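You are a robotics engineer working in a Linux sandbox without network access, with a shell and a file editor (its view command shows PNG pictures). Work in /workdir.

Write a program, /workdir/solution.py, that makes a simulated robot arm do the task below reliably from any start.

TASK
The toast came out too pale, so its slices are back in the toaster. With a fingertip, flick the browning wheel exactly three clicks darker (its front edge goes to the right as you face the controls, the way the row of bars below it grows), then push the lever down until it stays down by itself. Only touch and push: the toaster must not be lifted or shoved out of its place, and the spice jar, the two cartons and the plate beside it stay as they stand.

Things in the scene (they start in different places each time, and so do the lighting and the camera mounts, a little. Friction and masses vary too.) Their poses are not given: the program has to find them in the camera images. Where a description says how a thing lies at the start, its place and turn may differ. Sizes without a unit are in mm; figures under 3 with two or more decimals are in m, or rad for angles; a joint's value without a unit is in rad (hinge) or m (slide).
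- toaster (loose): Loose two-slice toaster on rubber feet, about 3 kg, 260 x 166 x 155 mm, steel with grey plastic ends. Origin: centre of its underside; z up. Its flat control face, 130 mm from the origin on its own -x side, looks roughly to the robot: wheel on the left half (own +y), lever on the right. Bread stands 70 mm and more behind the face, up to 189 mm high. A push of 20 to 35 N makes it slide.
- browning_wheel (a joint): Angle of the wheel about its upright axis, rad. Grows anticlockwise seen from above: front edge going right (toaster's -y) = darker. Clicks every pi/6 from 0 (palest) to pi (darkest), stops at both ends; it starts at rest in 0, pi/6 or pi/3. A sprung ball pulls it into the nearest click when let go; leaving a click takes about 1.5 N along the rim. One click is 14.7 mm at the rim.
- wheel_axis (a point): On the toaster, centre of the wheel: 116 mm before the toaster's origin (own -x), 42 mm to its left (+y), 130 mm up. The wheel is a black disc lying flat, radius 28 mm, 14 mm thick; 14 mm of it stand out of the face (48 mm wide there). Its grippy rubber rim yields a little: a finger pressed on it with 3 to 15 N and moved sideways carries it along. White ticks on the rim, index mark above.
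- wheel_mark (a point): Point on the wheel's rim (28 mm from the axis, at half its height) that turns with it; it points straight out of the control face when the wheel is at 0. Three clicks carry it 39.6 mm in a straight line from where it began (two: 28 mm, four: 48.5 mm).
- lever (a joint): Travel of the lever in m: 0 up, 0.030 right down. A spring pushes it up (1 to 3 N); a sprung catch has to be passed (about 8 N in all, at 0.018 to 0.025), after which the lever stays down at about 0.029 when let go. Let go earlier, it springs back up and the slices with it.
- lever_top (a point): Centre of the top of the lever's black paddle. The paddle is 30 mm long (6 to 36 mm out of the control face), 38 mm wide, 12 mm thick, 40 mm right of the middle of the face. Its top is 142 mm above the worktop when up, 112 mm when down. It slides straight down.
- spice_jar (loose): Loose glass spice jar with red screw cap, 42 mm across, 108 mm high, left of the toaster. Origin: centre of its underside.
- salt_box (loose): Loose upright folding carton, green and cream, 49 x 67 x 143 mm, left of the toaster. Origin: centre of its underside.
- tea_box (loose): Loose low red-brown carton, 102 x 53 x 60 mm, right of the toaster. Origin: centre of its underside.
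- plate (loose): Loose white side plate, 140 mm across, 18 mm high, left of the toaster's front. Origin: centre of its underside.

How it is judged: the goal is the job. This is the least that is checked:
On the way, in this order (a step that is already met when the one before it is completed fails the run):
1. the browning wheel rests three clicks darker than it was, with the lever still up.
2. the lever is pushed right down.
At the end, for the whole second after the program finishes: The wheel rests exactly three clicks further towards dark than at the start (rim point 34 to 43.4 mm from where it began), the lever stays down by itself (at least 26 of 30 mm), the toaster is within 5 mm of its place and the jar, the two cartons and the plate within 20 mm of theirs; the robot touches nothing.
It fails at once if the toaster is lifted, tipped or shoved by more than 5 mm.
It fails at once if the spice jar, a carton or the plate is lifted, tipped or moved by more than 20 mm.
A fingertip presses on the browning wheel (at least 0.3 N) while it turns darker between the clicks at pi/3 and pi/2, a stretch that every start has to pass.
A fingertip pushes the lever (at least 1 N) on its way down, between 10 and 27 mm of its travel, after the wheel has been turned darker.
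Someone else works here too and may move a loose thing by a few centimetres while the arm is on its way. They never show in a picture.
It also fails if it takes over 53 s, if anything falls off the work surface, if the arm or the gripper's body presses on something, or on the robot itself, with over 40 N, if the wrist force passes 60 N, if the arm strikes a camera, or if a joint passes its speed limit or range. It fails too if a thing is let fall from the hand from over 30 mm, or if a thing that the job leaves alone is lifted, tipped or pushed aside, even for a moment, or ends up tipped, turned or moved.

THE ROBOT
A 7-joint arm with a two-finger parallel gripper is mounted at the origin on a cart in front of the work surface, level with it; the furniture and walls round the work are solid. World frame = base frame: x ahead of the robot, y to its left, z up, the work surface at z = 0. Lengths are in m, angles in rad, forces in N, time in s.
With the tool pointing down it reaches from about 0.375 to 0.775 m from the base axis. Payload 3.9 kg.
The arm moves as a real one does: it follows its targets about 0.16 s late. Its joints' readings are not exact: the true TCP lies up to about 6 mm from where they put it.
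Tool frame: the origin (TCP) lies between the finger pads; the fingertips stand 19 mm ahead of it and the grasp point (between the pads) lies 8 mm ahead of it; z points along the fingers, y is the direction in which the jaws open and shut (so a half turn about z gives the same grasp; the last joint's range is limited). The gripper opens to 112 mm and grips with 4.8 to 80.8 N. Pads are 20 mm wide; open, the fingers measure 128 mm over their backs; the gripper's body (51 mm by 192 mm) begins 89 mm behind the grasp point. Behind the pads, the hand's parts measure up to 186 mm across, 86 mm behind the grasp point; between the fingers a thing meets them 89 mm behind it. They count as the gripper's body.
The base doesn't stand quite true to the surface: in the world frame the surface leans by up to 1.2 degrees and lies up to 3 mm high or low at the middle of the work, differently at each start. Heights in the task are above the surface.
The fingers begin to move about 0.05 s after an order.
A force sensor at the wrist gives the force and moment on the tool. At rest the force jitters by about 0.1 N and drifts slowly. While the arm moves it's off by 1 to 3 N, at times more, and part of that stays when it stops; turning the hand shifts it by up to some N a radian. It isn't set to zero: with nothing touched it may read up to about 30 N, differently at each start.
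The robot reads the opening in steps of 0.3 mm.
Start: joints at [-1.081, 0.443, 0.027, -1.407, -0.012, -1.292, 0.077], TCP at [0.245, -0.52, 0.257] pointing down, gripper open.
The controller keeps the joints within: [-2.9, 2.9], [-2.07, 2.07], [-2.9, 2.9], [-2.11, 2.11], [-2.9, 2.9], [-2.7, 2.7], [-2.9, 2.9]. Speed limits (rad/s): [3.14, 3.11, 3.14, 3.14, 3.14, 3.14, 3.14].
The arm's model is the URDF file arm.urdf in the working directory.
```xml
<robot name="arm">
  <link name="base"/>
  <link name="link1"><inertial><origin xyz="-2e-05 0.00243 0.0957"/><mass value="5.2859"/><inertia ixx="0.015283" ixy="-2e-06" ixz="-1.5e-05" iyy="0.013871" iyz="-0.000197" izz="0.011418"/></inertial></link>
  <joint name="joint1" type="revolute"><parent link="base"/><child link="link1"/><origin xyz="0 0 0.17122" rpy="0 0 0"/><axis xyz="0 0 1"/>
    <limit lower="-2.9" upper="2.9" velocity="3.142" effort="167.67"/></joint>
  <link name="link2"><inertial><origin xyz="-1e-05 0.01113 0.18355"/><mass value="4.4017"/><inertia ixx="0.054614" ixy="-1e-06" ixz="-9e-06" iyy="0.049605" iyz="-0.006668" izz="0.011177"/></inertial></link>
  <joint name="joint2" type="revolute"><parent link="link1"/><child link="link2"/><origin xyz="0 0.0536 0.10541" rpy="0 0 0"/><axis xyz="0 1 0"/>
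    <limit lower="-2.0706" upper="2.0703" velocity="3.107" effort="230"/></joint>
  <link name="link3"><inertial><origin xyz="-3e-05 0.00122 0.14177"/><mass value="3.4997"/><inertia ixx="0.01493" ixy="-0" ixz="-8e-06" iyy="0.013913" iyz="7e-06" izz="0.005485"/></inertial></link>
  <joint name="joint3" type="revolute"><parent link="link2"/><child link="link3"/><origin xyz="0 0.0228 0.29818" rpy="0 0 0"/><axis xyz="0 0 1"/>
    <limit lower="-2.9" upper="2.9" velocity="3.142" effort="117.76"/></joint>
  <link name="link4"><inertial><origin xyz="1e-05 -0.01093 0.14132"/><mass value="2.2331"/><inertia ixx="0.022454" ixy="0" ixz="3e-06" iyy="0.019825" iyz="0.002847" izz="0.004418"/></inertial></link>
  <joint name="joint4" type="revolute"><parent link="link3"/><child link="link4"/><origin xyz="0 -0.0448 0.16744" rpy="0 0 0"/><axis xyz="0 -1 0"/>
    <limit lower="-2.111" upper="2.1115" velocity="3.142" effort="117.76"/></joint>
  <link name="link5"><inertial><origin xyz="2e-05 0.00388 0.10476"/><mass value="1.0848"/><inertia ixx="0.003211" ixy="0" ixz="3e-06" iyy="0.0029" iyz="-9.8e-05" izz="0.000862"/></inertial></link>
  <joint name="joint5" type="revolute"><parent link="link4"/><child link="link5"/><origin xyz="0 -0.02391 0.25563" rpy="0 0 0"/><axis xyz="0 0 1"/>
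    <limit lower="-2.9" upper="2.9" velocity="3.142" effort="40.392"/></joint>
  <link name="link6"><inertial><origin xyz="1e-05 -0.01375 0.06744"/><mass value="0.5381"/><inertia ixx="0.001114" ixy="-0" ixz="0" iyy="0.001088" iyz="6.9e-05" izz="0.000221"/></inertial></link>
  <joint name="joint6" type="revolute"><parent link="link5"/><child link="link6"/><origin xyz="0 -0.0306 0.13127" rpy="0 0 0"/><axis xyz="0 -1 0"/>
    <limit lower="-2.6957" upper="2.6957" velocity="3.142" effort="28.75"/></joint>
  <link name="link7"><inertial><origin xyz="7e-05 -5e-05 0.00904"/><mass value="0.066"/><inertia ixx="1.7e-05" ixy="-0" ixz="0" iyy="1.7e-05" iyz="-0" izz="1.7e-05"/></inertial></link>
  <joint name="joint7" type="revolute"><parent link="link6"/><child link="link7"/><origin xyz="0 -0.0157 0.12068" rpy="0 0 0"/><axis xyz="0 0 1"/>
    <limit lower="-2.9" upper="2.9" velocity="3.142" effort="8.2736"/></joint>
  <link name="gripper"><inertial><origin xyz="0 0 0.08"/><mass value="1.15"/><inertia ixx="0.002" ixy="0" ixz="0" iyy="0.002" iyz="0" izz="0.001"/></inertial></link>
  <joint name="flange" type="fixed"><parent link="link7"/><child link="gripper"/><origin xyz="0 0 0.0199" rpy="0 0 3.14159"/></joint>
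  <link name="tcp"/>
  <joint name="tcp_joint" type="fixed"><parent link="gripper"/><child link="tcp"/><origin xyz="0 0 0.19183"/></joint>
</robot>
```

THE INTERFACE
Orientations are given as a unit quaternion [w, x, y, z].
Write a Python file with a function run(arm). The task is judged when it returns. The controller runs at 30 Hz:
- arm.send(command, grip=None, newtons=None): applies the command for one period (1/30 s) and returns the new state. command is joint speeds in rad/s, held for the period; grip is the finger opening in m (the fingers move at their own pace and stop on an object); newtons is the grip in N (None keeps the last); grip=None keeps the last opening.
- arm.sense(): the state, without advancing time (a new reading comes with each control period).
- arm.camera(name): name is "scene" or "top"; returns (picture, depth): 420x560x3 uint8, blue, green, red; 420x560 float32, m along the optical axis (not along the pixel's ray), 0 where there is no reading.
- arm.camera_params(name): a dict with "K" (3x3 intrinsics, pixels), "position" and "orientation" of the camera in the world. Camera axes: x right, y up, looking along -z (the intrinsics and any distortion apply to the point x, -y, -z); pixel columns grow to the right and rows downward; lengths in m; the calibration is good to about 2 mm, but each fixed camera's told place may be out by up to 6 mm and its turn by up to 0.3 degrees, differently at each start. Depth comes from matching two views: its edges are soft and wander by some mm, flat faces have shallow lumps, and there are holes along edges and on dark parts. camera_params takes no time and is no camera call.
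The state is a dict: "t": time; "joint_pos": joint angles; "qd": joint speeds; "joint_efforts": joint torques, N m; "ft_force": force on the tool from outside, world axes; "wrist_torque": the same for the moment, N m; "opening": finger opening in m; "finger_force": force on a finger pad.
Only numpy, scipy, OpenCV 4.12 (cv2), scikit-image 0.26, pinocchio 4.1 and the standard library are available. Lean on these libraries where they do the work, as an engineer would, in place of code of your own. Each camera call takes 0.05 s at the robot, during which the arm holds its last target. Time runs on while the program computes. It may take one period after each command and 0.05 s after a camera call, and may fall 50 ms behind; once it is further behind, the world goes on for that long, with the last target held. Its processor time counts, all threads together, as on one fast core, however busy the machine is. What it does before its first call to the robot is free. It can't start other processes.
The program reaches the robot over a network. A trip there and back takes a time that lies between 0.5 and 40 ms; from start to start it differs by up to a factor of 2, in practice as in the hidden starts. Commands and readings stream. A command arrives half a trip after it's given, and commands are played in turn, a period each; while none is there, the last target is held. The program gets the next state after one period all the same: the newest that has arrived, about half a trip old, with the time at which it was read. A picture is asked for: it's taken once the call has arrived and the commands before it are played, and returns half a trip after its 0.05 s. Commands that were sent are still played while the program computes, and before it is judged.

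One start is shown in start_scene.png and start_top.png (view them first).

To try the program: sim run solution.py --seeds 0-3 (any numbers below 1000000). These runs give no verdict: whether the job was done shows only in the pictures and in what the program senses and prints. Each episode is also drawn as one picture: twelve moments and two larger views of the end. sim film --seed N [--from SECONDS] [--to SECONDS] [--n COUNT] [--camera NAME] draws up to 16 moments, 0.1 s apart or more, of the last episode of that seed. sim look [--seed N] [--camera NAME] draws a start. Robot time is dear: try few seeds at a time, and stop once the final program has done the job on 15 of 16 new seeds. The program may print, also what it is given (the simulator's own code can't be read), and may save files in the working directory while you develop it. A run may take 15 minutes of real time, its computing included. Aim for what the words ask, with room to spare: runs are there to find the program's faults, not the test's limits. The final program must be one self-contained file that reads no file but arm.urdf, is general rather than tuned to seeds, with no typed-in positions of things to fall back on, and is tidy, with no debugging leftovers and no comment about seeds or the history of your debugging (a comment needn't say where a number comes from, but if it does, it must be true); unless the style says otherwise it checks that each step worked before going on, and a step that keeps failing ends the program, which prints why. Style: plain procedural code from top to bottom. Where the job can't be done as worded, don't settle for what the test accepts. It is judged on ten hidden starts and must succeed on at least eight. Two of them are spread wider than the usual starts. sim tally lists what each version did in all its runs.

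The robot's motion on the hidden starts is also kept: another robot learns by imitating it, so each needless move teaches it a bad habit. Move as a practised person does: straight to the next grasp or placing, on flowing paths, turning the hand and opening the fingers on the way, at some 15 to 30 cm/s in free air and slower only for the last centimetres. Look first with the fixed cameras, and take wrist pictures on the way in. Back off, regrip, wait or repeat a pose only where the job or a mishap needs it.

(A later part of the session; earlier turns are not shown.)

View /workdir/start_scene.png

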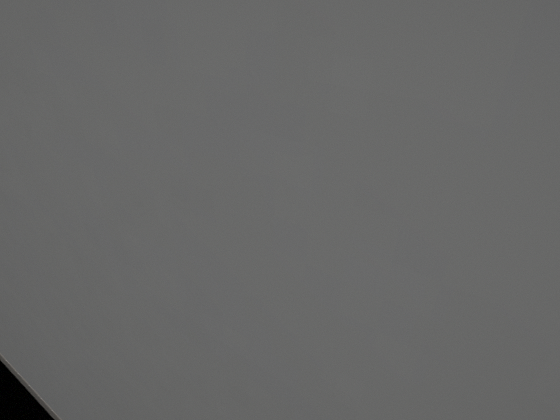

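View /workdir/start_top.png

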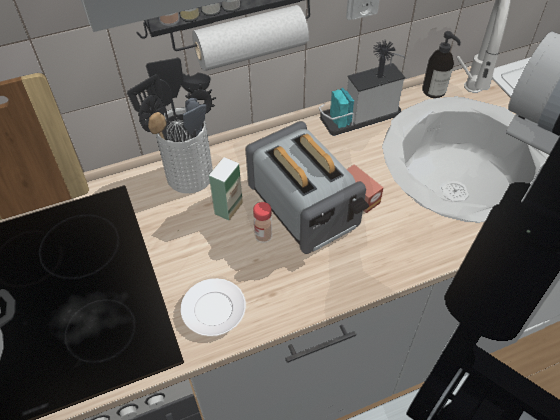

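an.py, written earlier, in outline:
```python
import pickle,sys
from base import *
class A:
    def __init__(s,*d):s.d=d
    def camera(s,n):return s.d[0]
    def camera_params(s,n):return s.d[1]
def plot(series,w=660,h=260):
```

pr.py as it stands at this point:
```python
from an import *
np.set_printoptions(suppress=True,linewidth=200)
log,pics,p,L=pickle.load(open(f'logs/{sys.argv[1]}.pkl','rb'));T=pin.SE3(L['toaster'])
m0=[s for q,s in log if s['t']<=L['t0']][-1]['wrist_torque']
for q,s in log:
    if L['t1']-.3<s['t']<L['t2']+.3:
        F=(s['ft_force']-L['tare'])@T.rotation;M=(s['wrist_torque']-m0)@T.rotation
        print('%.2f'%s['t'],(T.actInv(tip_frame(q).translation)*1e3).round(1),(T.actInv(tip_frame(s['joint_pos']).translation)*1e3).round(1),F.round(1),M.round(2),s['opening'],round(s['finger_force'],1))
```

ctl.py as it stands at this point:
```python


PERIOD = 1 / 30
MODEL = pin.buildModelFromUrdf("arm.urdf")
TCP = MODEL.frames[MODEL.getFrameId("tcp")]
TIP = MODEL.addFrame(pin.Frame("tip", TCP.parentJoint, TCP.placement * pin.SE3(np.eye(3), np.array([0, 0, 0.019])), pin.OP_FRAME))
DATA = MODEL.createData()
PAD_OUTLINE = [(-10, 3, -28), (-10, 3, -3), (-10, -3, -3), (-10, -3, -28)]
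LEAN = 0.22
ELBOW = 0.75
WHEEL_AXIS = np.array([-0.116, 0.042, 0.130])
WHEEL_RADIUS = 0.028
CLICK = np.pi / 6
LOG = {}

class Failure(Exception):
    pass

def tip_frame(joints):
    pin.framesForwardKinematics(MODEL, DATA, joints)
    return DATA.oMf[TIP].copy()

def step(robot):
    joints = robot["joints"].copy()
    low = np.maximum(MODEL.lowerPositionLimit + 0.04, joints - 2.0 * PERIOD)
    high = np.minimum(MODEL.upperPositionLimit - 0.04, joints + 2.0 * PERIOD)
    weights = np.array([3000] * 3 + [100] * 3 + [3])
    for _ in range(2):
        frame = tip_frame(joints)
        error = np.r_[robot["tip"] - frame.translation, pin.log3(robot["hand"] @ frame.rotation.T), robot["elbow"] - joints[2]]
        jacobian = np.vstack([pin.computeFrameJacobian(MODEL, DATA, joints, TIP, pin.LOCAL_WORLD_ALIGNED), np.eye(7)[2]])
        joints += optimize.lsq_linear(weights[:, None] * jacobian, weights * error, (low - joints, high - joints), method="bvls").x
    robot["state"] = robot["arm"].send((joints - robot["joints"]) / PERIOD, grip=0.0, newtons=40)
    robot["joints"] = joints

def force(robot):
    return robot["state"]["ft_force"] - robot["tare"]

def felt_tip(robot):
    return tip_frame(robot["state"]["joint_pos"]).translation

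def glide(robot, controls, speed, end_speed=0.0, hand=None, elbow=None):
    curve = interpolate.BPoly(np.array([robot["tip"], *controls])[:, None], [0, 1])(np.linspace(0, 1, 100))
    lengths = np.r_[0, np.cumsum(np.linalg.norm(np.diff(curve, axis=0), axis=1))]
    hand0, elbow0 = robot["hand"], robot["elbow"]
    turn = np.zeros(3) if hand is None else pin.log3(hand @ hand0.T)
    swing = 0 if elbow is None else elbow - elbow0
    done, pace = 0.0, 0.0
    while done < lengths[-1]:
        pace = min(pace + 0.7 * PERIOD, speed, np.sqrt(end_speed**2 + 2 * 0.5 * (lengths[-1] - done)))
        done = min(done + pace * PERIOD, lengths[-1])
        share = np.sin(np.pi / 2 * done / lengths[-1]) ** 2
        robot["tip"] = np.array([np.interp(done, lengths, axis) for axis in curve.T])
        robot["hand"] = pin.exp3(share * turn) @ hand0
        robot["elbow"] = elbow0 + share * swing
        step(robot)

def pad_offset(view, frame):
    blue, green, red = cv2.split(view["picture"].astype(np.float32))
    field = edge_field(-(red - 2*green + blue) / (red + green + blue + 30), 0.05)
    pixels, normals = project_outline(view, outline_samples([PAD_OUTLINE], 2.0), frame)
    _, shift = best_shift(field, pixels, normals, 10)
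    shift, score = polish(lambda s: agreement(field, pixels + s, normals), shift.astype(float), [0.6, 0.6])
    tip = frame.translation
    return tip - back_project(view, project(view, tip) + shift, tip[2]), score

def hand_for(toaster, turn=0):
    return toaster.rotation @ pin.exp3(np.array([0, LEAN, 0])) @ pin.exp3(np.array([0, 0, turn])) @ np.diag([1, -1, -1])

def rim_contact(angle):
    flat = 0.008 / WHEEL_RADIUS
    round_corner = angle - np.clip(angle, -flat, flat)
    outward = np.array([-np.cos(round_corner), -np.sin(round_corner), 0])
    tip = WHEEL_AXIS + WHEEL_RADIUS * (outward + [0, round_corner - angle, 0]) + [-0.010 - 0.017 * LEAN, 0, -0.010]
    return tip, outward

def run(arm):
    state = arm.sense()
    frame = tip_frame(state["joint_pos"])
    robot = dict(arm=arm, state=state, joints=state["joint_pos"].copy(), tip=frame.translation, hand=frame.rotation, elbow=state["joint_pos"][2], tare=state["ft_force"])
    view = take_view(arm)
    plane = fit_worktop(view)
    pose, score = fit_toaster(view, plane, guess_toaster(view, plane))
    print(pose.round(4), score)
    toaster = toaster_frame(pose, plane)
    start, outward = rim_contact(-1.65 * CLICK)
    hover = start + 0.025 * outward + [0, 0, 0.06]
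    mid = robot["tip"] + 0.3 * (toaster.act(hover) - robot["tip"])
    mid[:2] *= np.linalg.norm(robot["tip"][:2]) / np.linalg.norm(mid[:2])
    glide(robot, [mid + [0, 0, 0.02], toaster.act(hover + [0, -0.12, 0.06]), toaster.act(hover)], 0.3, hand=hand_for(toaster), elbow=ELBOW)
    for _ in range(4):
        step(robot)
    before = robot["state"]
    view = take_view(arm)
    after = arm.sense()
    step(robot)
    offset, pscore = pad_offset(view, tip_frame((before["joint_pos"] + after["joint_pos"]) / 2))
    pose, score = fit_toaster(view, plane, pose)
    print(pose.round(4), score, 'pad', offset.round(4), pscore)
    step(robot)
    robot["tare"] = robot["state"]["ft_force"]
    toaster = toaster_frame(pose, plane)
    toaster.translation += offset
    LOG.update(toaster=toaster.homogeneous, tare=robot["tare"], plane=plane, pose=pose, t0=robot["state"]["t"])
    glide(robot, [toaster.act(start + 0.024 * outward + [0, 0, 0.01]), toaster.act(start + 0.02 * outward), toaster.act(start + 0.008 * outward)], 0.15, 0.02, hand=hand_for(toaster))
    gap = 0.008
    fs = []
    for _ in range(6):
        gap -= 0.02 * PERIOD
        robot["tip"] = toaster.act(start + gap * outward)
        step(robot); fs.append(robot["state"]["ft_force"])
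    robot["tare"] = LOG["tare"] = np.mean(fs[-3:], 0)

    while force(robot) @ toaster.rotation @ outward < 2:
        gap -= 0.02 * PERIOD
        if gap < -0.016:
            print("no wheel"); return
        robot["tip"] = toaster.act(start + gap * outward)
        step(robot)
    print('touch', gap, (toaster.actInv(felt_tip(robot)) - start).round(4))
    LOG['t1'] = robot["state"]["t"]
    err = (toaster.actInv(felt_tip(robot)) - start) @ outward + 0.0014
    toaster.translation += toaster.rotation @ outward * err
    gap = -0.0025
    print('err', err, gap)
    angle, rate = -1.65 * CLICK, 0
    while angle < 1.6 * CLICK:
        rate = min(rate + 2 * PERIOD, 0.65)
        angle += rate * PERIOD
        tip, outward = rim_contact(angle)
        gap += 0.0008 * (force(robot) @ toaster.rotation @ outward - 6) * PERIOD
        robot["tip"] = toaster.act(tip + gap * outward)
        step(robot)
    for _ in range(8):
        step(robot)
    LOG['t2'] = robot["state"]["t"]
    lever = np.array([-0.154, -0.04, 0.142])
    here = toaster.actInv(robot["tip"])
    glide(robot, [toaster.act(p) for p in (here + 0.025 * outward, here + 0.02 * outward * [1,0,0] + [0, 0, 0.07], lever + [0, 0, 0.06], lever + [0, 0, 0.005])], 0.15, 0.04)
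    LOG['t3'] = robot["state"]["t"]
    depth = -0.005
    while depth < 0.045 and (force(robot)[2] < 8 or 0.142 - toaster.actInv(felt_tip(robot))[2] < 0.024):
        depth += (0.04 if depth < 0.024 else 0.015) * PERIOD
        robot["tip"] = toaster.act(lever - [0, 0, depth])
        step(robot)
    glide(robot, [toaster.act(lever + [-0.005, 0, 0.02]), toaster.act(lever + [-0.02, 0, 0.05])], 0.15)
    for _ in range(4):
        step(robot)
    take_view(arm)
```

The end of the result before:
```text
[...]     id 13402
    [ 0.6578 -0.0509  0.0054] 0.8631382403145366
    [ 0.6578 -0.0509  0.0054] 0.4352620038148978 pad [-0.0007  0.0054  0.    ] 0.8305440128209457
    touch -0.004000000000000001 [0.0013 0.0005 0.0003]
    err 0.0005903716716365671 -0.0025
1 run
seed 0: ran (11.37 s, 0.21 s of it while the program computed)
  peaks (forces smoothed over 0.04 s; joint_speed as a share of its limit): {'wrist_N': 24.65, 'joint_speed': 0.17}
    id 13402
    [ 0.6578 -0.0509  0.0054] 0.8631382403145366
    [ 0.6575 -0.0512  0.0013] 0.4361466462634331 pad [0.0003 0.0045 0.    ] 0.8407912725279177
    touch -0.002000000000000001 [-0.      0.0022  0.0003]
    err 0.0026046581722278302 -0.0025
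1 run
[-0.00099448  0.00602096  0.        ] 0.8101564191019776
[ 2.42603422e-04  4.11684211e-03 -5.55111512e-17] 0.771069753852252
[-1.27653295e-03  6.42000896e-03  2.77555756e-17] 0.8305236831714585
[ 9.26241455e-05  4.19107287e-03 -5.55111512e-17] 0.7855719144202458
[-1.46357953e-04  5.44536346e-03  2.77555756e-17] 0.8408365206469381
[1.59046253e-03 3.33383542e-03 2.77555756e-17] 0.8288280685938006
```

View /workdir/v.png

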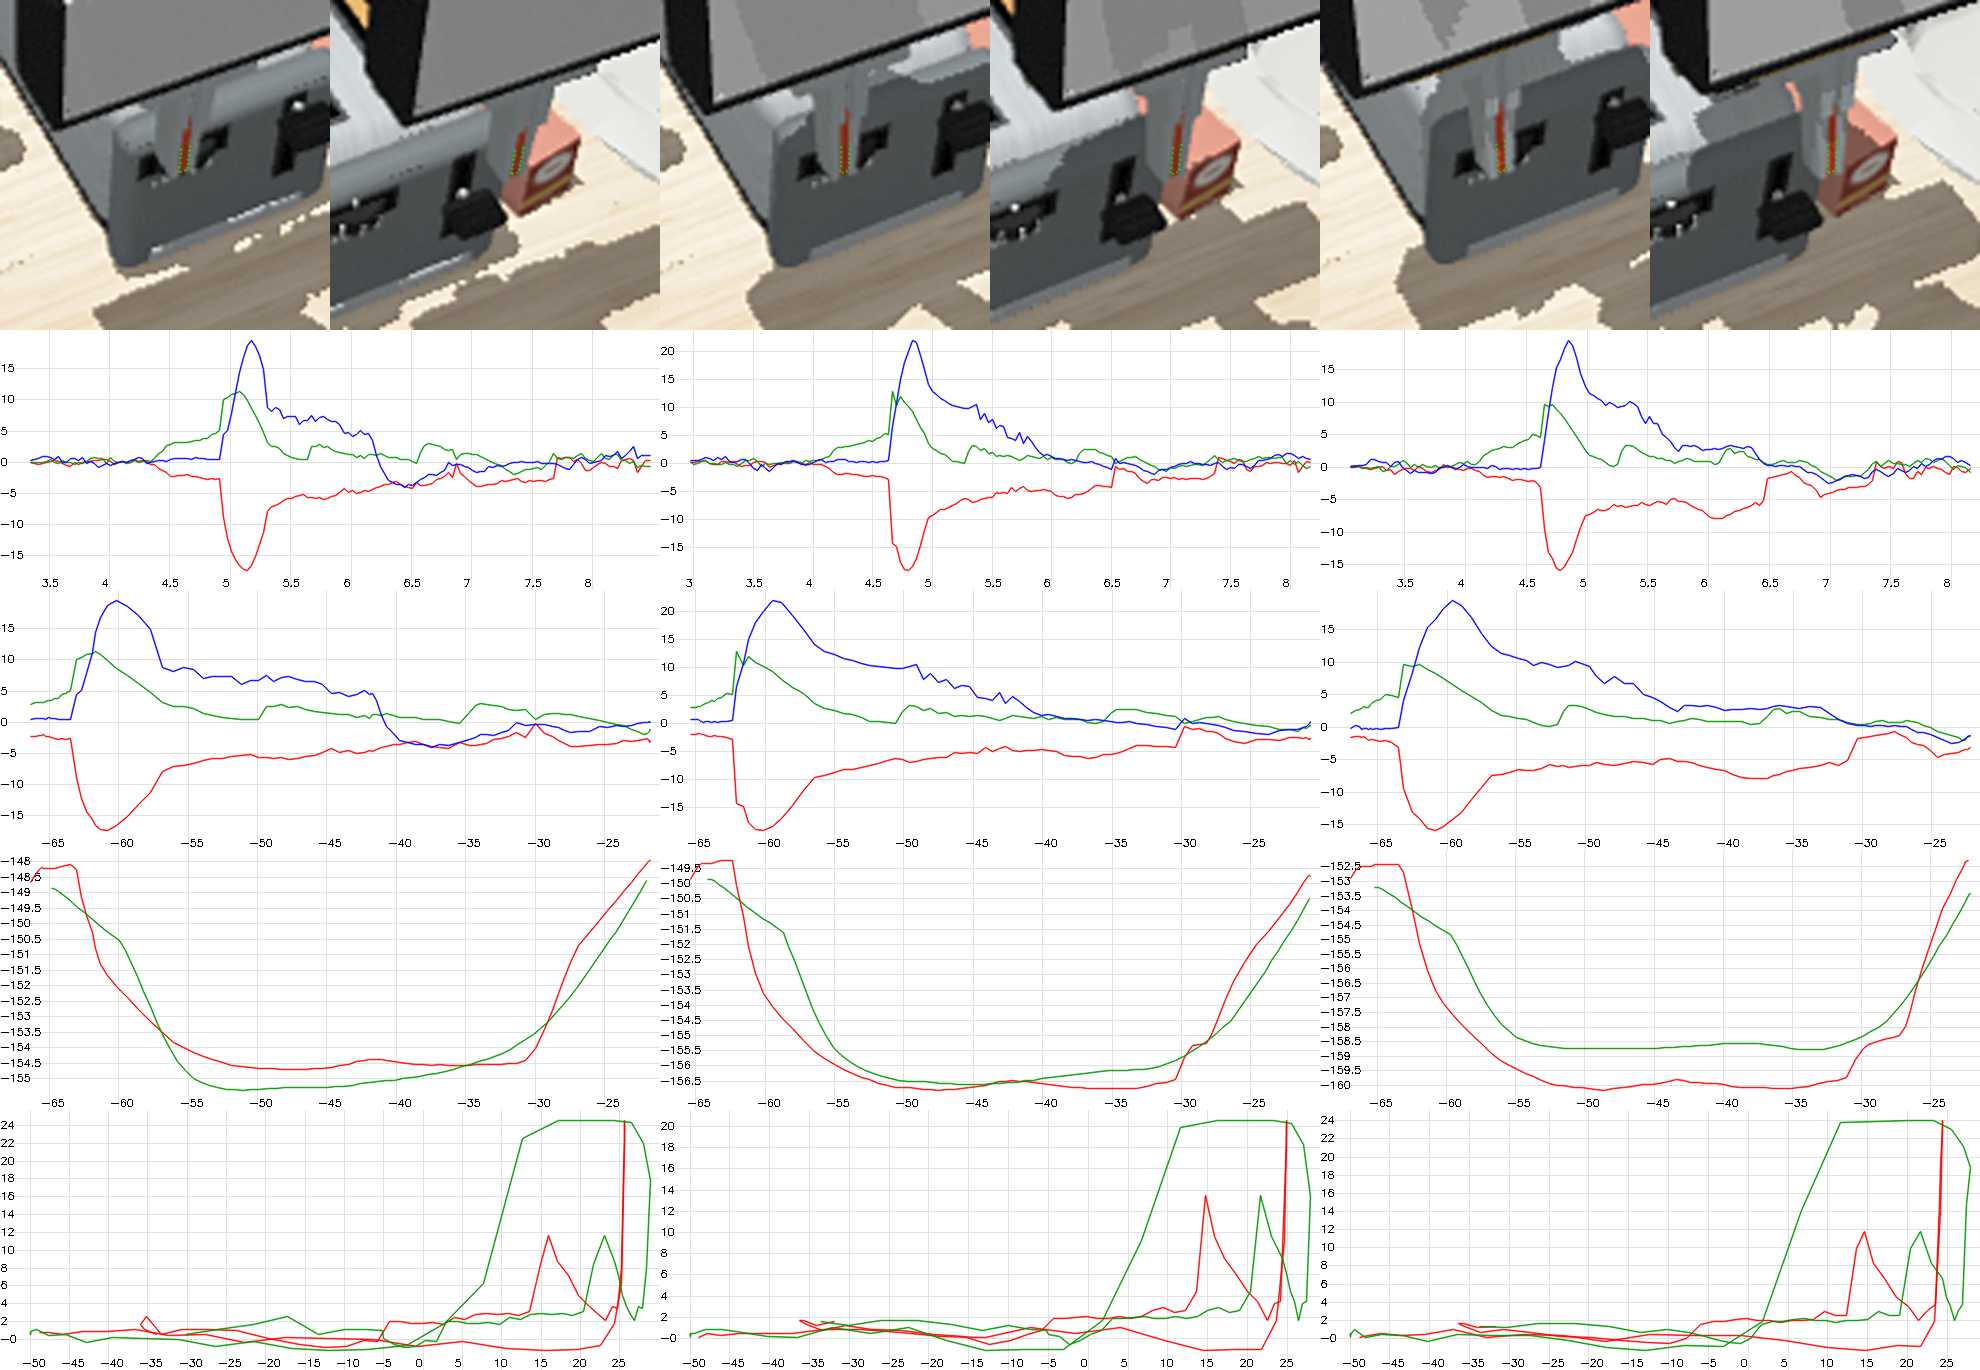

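```bash
cd /workdir; cat > pr.py <<'E'
from an import *
np.set_printoptions(suppress=True,linewidth=200)
log,pics,p,L=pickle.load(open(f'logs/{sys.argv[1]}.pkl','rb'));T=pin.SE3(L['toaster'])
pre=[s for q,s in log if L['t1']-.5<s['t']<L['t1']-.25]
m0=np.mean([s['wrist_torque'] for s in pre],0);f0=np.mean([s['ft_force'] for s in pre],0)
for q,s in log:
    if L['t1']-.3<s['t']<L['t2']+.1:
        fr=tip_frame(s['joint_pos']);H=fr.rotation@np.diag([1,-1,-1])
        F=(s['ft_force']-f0)@H;M=(s['wrist_torque']-m0)@H
        rx=.01;ry=(rx*F[1]-M[2])/F[0];rz=(M[1]+rx*F[2])/F[0]
        print('%.2f'%s['t'],(T.actInv(tip_frame(q).translation)*1e3).round(1),(T.actInv(fr.translation)*1e3).round(1),F.round(1),M.round(3),'ry %.1f rz %.0f'%(ry*1e3,rz*1e3),s['opening'],round(s['finger_force'],1))
E
python3 pr.py L0.0
```

```text
4.21 [-151.7   66.8  120. ] [-155.4   71.1  119.6] [0.3 0.1 0.4] [0.016 0.002 0.003] ry -4.7 rz 22 0.000522 0.0
4.24 [-151.1   66.4  120. ] [-154.2   70.6  119.9] [ 0.1 -0.1  0.7] [ 0.003 -0.004  0.005] ry -53.5 rz 31 0.000522 0.0
4.28 [-150.6   66.   120. ] [-153.1   70.   120.1] [0.2 0.  0.6] [ 0.001 -0.     0.006] ry -32.7 rz 32 0.000522 0.0
4.31 [-150.    65.7  120. ] [-152.    69.5  120.3] [ 0.1  0.1 -0.2] [-0.006  0.006  0.004] ry -43.2 rz 78 0.000522 0.0
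4.34 [-149.4   65.3  120. ] [-151.1   68.9  120.4] [-0.4 -0.  -0.1] [-0.009  0.014  0.004] ry 12.3 rz -37 0.000522 0.0
4.38 [-148.9   64.9  120. ] [-150.1   68.4  120.5] [-0.4  0.4  0.1] [0.005 0.03  0.007] ry 7.2 rz -72 0.000522 0.1
4.41 [-148.3   64.6  120. ] [-149.5   67.9  120.5] [-1.1  1.3  0.2] [ 0.191  0.191 -0.003] ry -15.8 rz -184 0.000522 0.6
4.44 [-147.8   64.2  120. ] [-149.2   67.4  120.4] [-1.3  1.6  0.2] [0.314 0.287 0.002] ry -10.6 rz -218 0.000522 1.0
4.47 [-147.2   63.8  120. ] [-149.    66.9  120.4] [-1.7  2.5  0.2] [0.446 0.39  0.008] ry -9.9 rz -228 0.000522 1.3
4.51 [-148.9   64.9  120. ] [-148.7   66.4  120.3] [-2.3  2.7  0.5] [0.562 0.504 0.004] ry -10.0 rz -221 0.000522 1.7
4.54 [-148.9   64.7  120. ] [-148.4   66.   120.2] [-2.4  3.1  0.7] [0.605 0.541 0.002] ry -11.8 rz -229 0.000522 1.9
4.58 [-148.9   64.5  120. ] [-148.2   65.7  120.2] [-2.3  3.   0.6] [0.596 0.498 0.007] ry -10.0 rz -220 0.000522 1.8
4.61 [-149.    64.3  120. ] [-148.2   65.5  120.1] [-2.3  3.   0.6] [0.596 0.464 0.009] ry -9.2 rz -208 0.000522 1.7
4.64 [-149.1   64.   120. ] [-148.2   65.4  120.1] [-2.1  3.   0.6] [0.615 0.464 0.001] ry -14.1 rz -228 0.000522 1.7
4.67 [-149.2   63.7  120. ] [-148.2   65.2  120.1] [-2.3  3.1  0.4] [ 0.641  0.473 -0.001] ry -13.7 rz -204 0.000522 1.7
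4.71 [-149.3   63.4  120. ] [-148.2   65.1  120.1] [-2.4  3.3  0.7] [0.69  0.479 0.009] ry -10.0 rz -201 0.000522 1.8
4.74 [-149.5   62.9  120. ] [-148.2   64.9  120.1] [-2.5  3.4  0.6] [0.714 0.521 0.015] ry -7.5 rz -207 0.000522 1.9
4.78 [-149.7   62.5  120. ] [-148.2   64.6  120.1] [-2.7  3.7  0.6] [0.789 0.545 0.01 ] ry -9.8 rz -203 0.000522 2.0
4.81 [-149.8   62.   120. ] [-148.2   64.3  120.2] [-2.8  3.7  0.4] [0.804 0.555 0.003] ry -12.3 rz -201 0.000522 2.0
4.84 [-150.    61.5  120. ] [-148.2   64.1  120.2] [-2.7  4.3  0.5] [0.856 0.571 0.003] ry -14.7 rz -210 0.000522 2.1
4.88 [-150.2   60.9  120. ] [-148.1   63.8  120.2] [-2.9  4.5  0.4] [0.955 0.599 0.008] ry -12.6 rz -210 0.000522 2.3
4.91 [-150.4   60.4  120. ] [-148.1   63.4  120.2] [-2.7  5.   0.4] [1.031 0.634 0.003] ry -17.7 rz -238 0.000522 2.4
4.94 [-150.5   59.9  120. ] [-148.3   63.   120.2] [-8.9 10.   4.5] [2.103 1.976 0.003] ry -10.9 rz -227 0.000522 6.5
4.97 [-150.9   59.5  120. ] [-149.1   62.7  120.2] [-12.4  10.3   5. ] [2.216 2.581 0.004] ry -7.9 rz -212 0.000522 7.8
5.01 [-151.3   59.   120. ] [-149.7   62.3  120.1] [-14.4  10.8   7.8] [ 2.252  3.077 -0.012] ry -8.3 rz -219 0.000522 9.0
5.04 [-151.7   58.6  120. ] [-150.3   61.9  120. ] [-15.7  11.   11.1] [ 2.35   3.265 -0.027] ry -8.7 rz -215 0.000522 9.6
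5.08 [-152.2   58.2  120. ] [-150.8   61.7  119.8] [-16.8  11.3  14.3] [ 2.359  3.527 -0.039] ry -9.1 rz -219 0.000522 10.4
5.11 [-152.7   57.7  120. ] [-151.3   61.3  119.6] [-17.4  10.7  16.8] [ 2.165  3.511 -0.043] ry -8.6 rz -211 0.000522 10.1
5.14 [-153.2   57.3  120. ] [-151.7   60.8  119.5] [-17.5   9.9  18.6] [ 2.001  3.487 -0.054] ry -8.7 rz -210 0.000522 10.0
5.17 [-153.6   56.8  120. ] [-152.    60.1  119.4] [-16.8   8.6  19.5] [ 1.786  3.407 -0.056] ry -8.5 rz -214 0.000522 9.6
5.21 [-154.1   56.3  120. ] [-152.4   59.4  119.4] [-15.3   7.5  18.5] [ 1.507  3.145 -0.061] ry -8.8 rz -217 0.000522 8.8
5.24 [-154.4   55.8  120. ] [-152.8   58.6  119.5] [-13.4   6.1  17. ] [ 1.217  2.751 -0.061] ry -9.2 rz -219 0.000522 7.6
5.28 [-154.7   55.2  120. ] [-153.2   57.7  119.6] [-11.4   4.7  14.8] [ 0.911  2.319 -0.044] ry -7.9 rz -216 0.000522 6.3
5.31 [-155.    54.6  120. ] [-153.5   56.9  119.6] [-8.1  3.   8.8] [ 0.589  1.712 -0.053] ry -10.2 rz -223 0.000522 4.6
5.34 [-155.1   54.1  120. ] [-153.8   56.   119.6] [-7.2  2.4  8.1] [ 0.426  1.443 -0.032] ry -7.8 rz -213 0.000522 3.7
5.38 [-155.2   53.5  120. ] [-154.    55.3  119.5] [-7.   2.4  8.7] [ 0.367  1.406 -0.034] ry -8.3 rz -213 0.000522 3.7
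5.41 [-155.3   52.9  120. ] [-154.1   54.6  119.5] [-6.8  2.1  8.4] [ 0.278  1.338 -0.033] ry -7.8 rz -209 0.000522 3.5
5.44 [-155.3   52.3  120. ] [-154.3   53.9  119.5] [-6.3  1.2  7.1] [ 0.199  1.232 -0.036] ry -7.7 rz -208 0.000522 3.1
5.47 [-155.4   51.7  120. ] [-154.4   53.2  119.5] [-6.   1.   7.2] [ 0.142  1.187 -0.043] ry -8.9 rz -210 0.000522 3.0
5.51 [-155.4   51.1  120. ] [-154.5   52.5  119.5] [-5.9  0.6  7.4] [ 0.092  1.159 -0.041] ry -7.9 rz -209 0.000522 2.9
5.54 [-155.4   50.4  120. ] [-154.6   51.8  119.5] [-5.6  0.4  7.3] [ 0.023  1.14  -0.042] ry -8.1 rz -215 0.000522 2.9
5.58 [-155.3   49.8  120. ] [-154.6   51.2  119.5] [-5.4  0.3  6.1] [-0.021  1.085 -0.043] ry -8.4 rz -210 0.000522 2.7
5.61 [-155.3   49.2  120. ] [-154.7   50.5  119.5] [-5.4  0.3  6.6] [-0.05   1.069 -0.044] ry -8.8 rz -212 0.000522 2.7
5.64 [-155.3   48.6  120. ] [-154.7   49.9  119.5] [-5.7  0.3  6.7] [ 0.004  1.102 -0.039] ry -7.4 rz -205 0.000522 2.7
5.67 [-155.3   48.   120. ] [-154.7   49.4  119.5] [-5.8  2.4  7.5] [ 0.421  1.232 -0.022] ry -7.9 rz -224 0.000522 3.1
5.71 [-155.3   47.4  120. ] [-154.7   48.8  119.4] [-5.9  2.5  6.5] [ 0.539  1.23  -0.017] ry -7.0 rz -219 0.000522 3.1
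5.74 [-155.3   46.8  120. ] [-154.7   48.3  119.4] [-5.8  2.7  7.2] [ 0.51   1.238 -0.017] ry -7.4 rz -224 0.000522 3.1
5.78 [-155.3   46.2  120. ] [-154.7   47.7  119.4] [-6.1  2.3  7.3] [ 0.463  1.232 -0.027] ry -8.2 rz -215 0.000522 3.1
5.81 [-155.3   45.6  120. ] [-154.7   47.1  119.4] [-5.9  2.4  6.9] [ 0.406  1.226 -0.017] ry -7.0 rz -219 0.000522 3.1
5.84 [-155.3   45.   120. ] [-154.7   46.5  119.4] [-5.6  1.9  6.6] [ 0.367  1.19  -0.012] ry -5.5 rz -224 0.000522 3.0
5.88 [-155.3   44.4  120. ] [-154.7   45.9  119.5] [-5.4  1.6  6.6] [ 0.307  1.128 -0.008] ry -4.5 rz -221 0.000522 2.8
5.91 [-155.2   43.8  120. ] [-154.7   45.3  119.5] [-5.   1.5  6.1] [ 0.267  1.036 -0.007] ry -4.3 rz -218 0.000522 2.6
5.94 [-155.2   43.2  120. ] [-154.6   44.7  119.5] [-4.4  1.3  4.6] [ 0.249  0.926 -0.008] ry -4.9 rz -222 0.000522 2.3
5.97 [-155.2   42.6  120. ] [-154.6   44.1  119.5] [-4.9  1.   4.7] [ 0.193  1.029 -0.018] ry -5.8 rz -219 0.000522 2.5
6.01 [-155.1   42.   120. ] [-154.6   43.5  119.5] [-4.7  1.2  4.2] [ 0.145  0.95  -0.009] ry -4.5 rz -213 0.000522 2.3
6.04 [-155.1   41.3  120. ] [-154.5   42.9  119.5] [-5.1  0.6  4.4] [ 0.094  1.108 -0.021] ry -5.3 rz -225 0.000522 2.7
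6.08 [-155.1   40.7  120. ] [-154.4   42.3  119.4] [-4.9  1.   5.1] [ 0.097  0.983 -0.015] ry -5.1 rz -212 0.000522 2.4
6.11 [-155.    40.1  120. ] [-154.4   41.9  119.3] [-4.6  0.5  4.4] [0.064 0.945 0.002] ry -0.8 rz -213 0.000522 2.3
6.14 [-155.    39.5  120. ] [-154.4   41.7  119.3] [-4.8  1.1  4.7] [0.18  0.958 0.012] ry 0.0 rz -210 0.000522 2.4
6.17 [-155.    38.9  120. ] [-154.4   41.4  119.3] [-4.5  1.1  3.4] [0.181 0.928 0.017] ry 1.4 rz -212 0.000522 2.2
6.21 [-154.9   38.3  120. ] [-154.4   41.1  119.4] [-4.1  1.   1.2] [0.187 0.846 0.012] ry 0.5 rz -207 0.000522 2.0
6.24 [-154.9   37.7  120. ] [-154.4   40.7  119.5] [-3.9  1.3 -0.7] [0.201 0.791 0.025] ry 3.1 rz -201 0.000522 1.9
6.28 [-154.8   37.1  120. ] [-154.5   40.2  119.6] [-3.7  1.  -1.7] [0.157 0.751 0.025] ry 4.2 rz -201 0.000522 1.7
6.31 [-154.8   36.5  120. ] [-154.5   39.7  119.6] [-3.6  0.7 -2.9] [0.122 0.727 0.021] ry 3.8 rz -193 0.000522 1.6
6.34 [-154.7   35.9  120. ] [-154.5   39.2  119.7] [-3.3  0.6 -3.2] [0.088 0.719 0.024] ry 5.5 rz -209 0.000522 1.6
6.38 [-154.6   35.3  120. ] [-154.5   38.6  119.8] [-3.1  0.6 -3.6] [0.057 0.749 0.02 ] ry 4.6 rz -229 0.000522 1.7
6.41 [-154.5   34.7  120. ] [-154.6   38.   119.8] [-3.6  0.4 -3.6] [0.012 0.798 0.011] ry 2.2 rz -213 0.000522 1.8
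6.44 [-154.5   34.1  120. ] [-154.6   37.5  119.9] [-3.9  0.3 -4. ] [-0.02   0.837  0.017] ry 3.7 rz -203 0.000522 1.9
6.47 [-154.4   33.5  120. ] [-154.6   36.9  120. ] [-4.1  0.3 -3.6] [-0.045  0.853  0.018] ry 3.8 rz -201 0.000522 1.9
6.51 [-154.3   32.9  120. ] [-154.6   36.2  120. ] [-4.3 -0.  -3.8] [-0.039  0.821  0.017] ry 4.0 rz -184 0.000522 1.8
6.54 [-154.2   32.4  120. ] [-154.6   35.4  120. ] [-3.4 -0.3 -3.2] [-0.086  0.686  0.015] ry 5.6 rz -195 0.000522 1.5
6.58 [-154.    31.8  120. ] [-154.6   34.7  120. ] [-3.8  1.4 -2.8] [0.287 0.773 0.041] ry 7.1 rz -197 0.000522 1.7
6.61 [-153.9   31.2  120. ] [-154.6   34.3  120. ] [-3.9  2.6 -2.4] [0.512 0.835 0.047] ry 5.4 rz -209 0.000522 1.9
6.64 [-153.7   30.7  120. ] [-154.6   33.9  120. ] [-3.7  2.9 -2. ] [0.549 0.819 0.049] ry 5.5 rz -219 0.000522 1.8
6.67 [-153.6   30.1  120. ] [-154.5   33.5  120. ] [-3.5  2.7 -2. ] [0.489 0.755 0.049] ry 6.5 rz -213 0.000522 1.7
6.71 [-153.4   29.6  120. ] [-154.5   33.   120. ] [-2.9  2.5 -2.1] [0.447 0.666 0.048] ry 8.0 rz -224 0.000522 1.5
6.74 [-153.1   29.1  120. ] [-154.5   32.5  120. ] [-2.7  2.3 -1.7] [0.418 0.587 0.046] ry 8.5 rz -208 0.000522 1.3
6.78 [-152.9   28.5  120. ] [-154.5   31.9  120.1] [-2.4  1.9 -1.3] [0.372 0.49  0.041] ry 9.0 rz -199 0.000522 1.1
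6.81 [-152.7   28.   120. ] [-154.5   31.4  120.1] [-1.8  1.8 -0.1] [0.362 0.388 0.032] ry 7.6 rz -217 0.000522 0.8
6.84 [-152.4   27.5  120. ] [-154.4   30.7  120.1] [-2.5  1.9 -0.5] [0.346 0.563 0.033] ry 5.3 rz -221 0.000522 1.2
6.88 [-152.1   27.   120. ] [-154.    30.   120.3] [-0.3  0.4 -0.4] [0.058 0.123 0.011] ry 23.3 rz -384 0.000522 0.4
6.91 [-151.8   26.5  120. ] [-153.4   29.3  120.7] [-2.   1.2 -0.3] [0.135 0.349 0.03 ] ry 9.2 rz -176 0.000522 0.8
6.94 [-151.5   26.   120. ] [-152.8   28.8  121.1] [-2.3  1.3 -0.6] [0.196 0.508 0.034] ry 9.1 rz -214 0.000522 1.1
6.97 [-151.2   25.6  120. ] [-152.2   28.3  121.4] [-3.   1.2 -0.9] [0.21  0.643 0.037] ry 8.4 rz -214 0.000522 1.3
7.01 [-150.8   25.1  120. ] [-151.8   27.9  121.7] [-3.5  1.1 -1.3] [0.202 0.747 0.044] ry 9.5 rz -209 0.000522 1.5
7.04 [-150.5   24.6  120. ] [-151.3   27.5  122. ] [-4.   1.1 -1.6] [0.176 0.871 0.049] ry 9.4 rz -212 0.000522 1.8
7.08 [-150.2   24.2  120. ] [-150.7   26.9  122.3] [-4.1  0.7 -1.4] [0.089 0.892 0.049] ry 10.2 rz -216 0.000522 1.9
7.11 [-149.9   23.7  120. ] [-150.3   26.1  122.4] [-3.9  0.4 -1.4] [-0.021  0.81   0.039] ry 8.9 rz -205 0.000522 1.7
7.14 [-149.6   23.3  120. ] [-149.9   25.4  122.5] [-3.7  0.2 -0.6] [-0.06   0.788  0.033] ry 8.7 rz -214 0.000522 1.7
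7.17 [-149.3   22.8  120. ] [-149.6   24.8  122.4] [-3.7 -0.1 -0.7] [-0.134  0.765  0.03 ] ry 8.5 rz -206 0.000522 1.7
7.21 [-149.    22.4  120. ] [-149.2   24.2  122.2] [-3.5 -0.5 -0.5] [-0.187  0.741  0.027] ry 9.2 rz -210 0.000522 1.7
7.24 [-148.6   22.   120. ] [-148.9   23.6  122. ] [-3.1 -0.7 -0.7] [-0.254  0.726  0.026] ry 10.9 rz -234 0.000522 1.7
7.28 [-148.6   22.   120. ] [-148.7   23.1  121.8] [-3.2 -1.3 -0.6] [-0.301  0.712  0.018] ry 9.8 rz -224 0.000522 1.8
7.31 [-148.6   22.   120. ] [-148.4   22.6  121.6] [-2.9 -1.6 -0.2] [-0.37   0.692  0.012] ry 9.5 rz -234 0.000522 1.8
7.34 [-148.6   22.   120. ] [-148.2   22.2  121.4] [-2.8 -2.1  0. ] [-0.416  0.676  0.018] ry 13.7 rz -243 0.000522 1.8
7.38 [-148.6   22.   120. ] [-148.    21.9  121.2] [-2.7 -1.9 -0.1] [-0.446  0.651  0.019] ry 14.3 rz -244 0.000522 1.8
7.41 [-148.6   22.   120. ] [-147.9   21.8  121.1] [-3.2 -1.6  0.2] [-0.363  0.676  0.024] ry 12.2 rz -209 0.000522 1.8
7.44 [-148.6   22.   120. ] [-147.9   21.7  120.9] [-3.3 -1.3 -0. ] [-0.339  0.693  0.011] ry 7.5 rz -212 0.000522 1.8
7.47 [-148.6   22.   120. ] [-148.    21.7  120.8] [-3.1 -1.4 -0. ] [-0.323  0.69   0.018] ry 10.4 rz -225 0.000522 1.7
7.51 [-148.6   22.   120. ] [-148.    21.7  120.7] [-3.2 -1.2 -0. ] [-0.313  0.692  0.017] ry 9.2 rz -218 0.000522 1.8
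7.54 [-149.3   21.6  120. ] [-148.    21.7  120.7] [-3.  -1.   0.1] [-0.32   0.686  0.024] ry 11.5 rz -231 0.000522 1.7
7.58 [-150.6   20.8  120.3] [-148.1   21.7  120.6] [-3.1 -1.3 -0.1] [-0.324  0.688  0.019] ry 10.2 rz -224 0.000522 1.8
```

```bash
cd /workdir; python3 - <<'E'
s=open('ctl.py').read()
s=s.replace('LEAN = 0.22','LEAN = 0.12\nGAP = 0.008')
s=s.replace('grip=0.0, newtons=40','grip=robot.get("opening", 0.0), newtons=80')
s=s.replace('flat = 0.008 /','flat = (0.008 + GAP / 2) /')
s=s.replace('    LOG.update(','    robot["opening"] = GAP\n    LOG.update(')
s=s.replace("    gap = -0.0025\n","    gap = -0.0015\n").replace('outward - 6)','outward - (4.5 if angle < -0.45 else 6.5))')
s=s.replace('-1.65 * CLICK','-1.6 * CLICK')
open('ctl.py','w').write(s)
E
cat vis.py ctl.py > base.py; cat base.py wrap.py > dev.py; sim run dev.py --seeds 0-2 | grep -v -e drawn -e printed; python3 an.py 13402 11581 15246
```

View /workdir/v.png

```text
seed 0: ran (11.27 s, 0.14 s of it while the program computed)
  peaks (forces smoothed over 0.04 s; joint_speed as a share of its limit): {'wrist_N': 20.74, 'joint_speed': 0.18}
    id 13402
    [ 0.6578 -0.0509  0.0054] 0.8631382403145366
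    [ 6.575e-01 -5.140e-02  2.000e-04] 0.4260821861005281 pad [-0.0006  0.0052  0.    ] 0.8240830670150553
    touch -0.0026666666666666674 [0.0002 0.002  0.0004]
    err 0.0020217338854523694 -0.0015
seed 1: ran (11.86 s, 0.3 s of it while the program computed)
  peaks (forces smoothed over 0.04 s; joint_speed as a share of its limit): {'wrist_N': 17.13, 'joint_speed': 0.17}
    id 11581
    [0.6422 0.0798 0.5519] 0.8797815196776935
    [0.6421 0.0794 0.5474] 0.437050322434182 pad [ 0.0075 -0.0042 -0.    ] 0.6679795061380186
    touch -0.005333333333333335 [ 0.0022 -0.0009  0.0004]
    err -0.0010164662902902501 -0.0015
seed 2: ran (12.08 s, 0.17 s of it while the program computed)
  peaks (forces smoothed over 0.04 s; joint_speed as a share of its limit): {'wrist_N': 20.37, 'joint_speed': 0.16}
    id 15246
    [ 0.6017  0.0366 -0.2312] 0.9092065899398942
    [ 0.6017  0.0386 -0.2257] 0.40988873431372236 pad [-0.0038  0.0044  0.    ] 0.8545479805788735
    touch -0.006000000000000002 [ 0.0033 -0.0007  0.0004]
    err -0.0019326020976622269 -0.0015
3 run
[-0.00133837  0.00652465  0.        ] 0.8243320013756743
[-2.82586988e-03  6.98045935e-03 -2.77555756e-17] 0.595703327150963
[ 6.88700682e-03 -3.56426781e-03 -2.77555756e-17] 0.668273674320445
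[ 6.07055177e-03 -3.53379883e-03  5.55111512e-17] 0.7402801493695741
[-3.67634235e-03  5.31969397e-03  2.77555756e-17] 0.8546332763067972
[-4.33058656e-03  6.97590791e-03  2.77555756e-17] 0.7981527631601418
```

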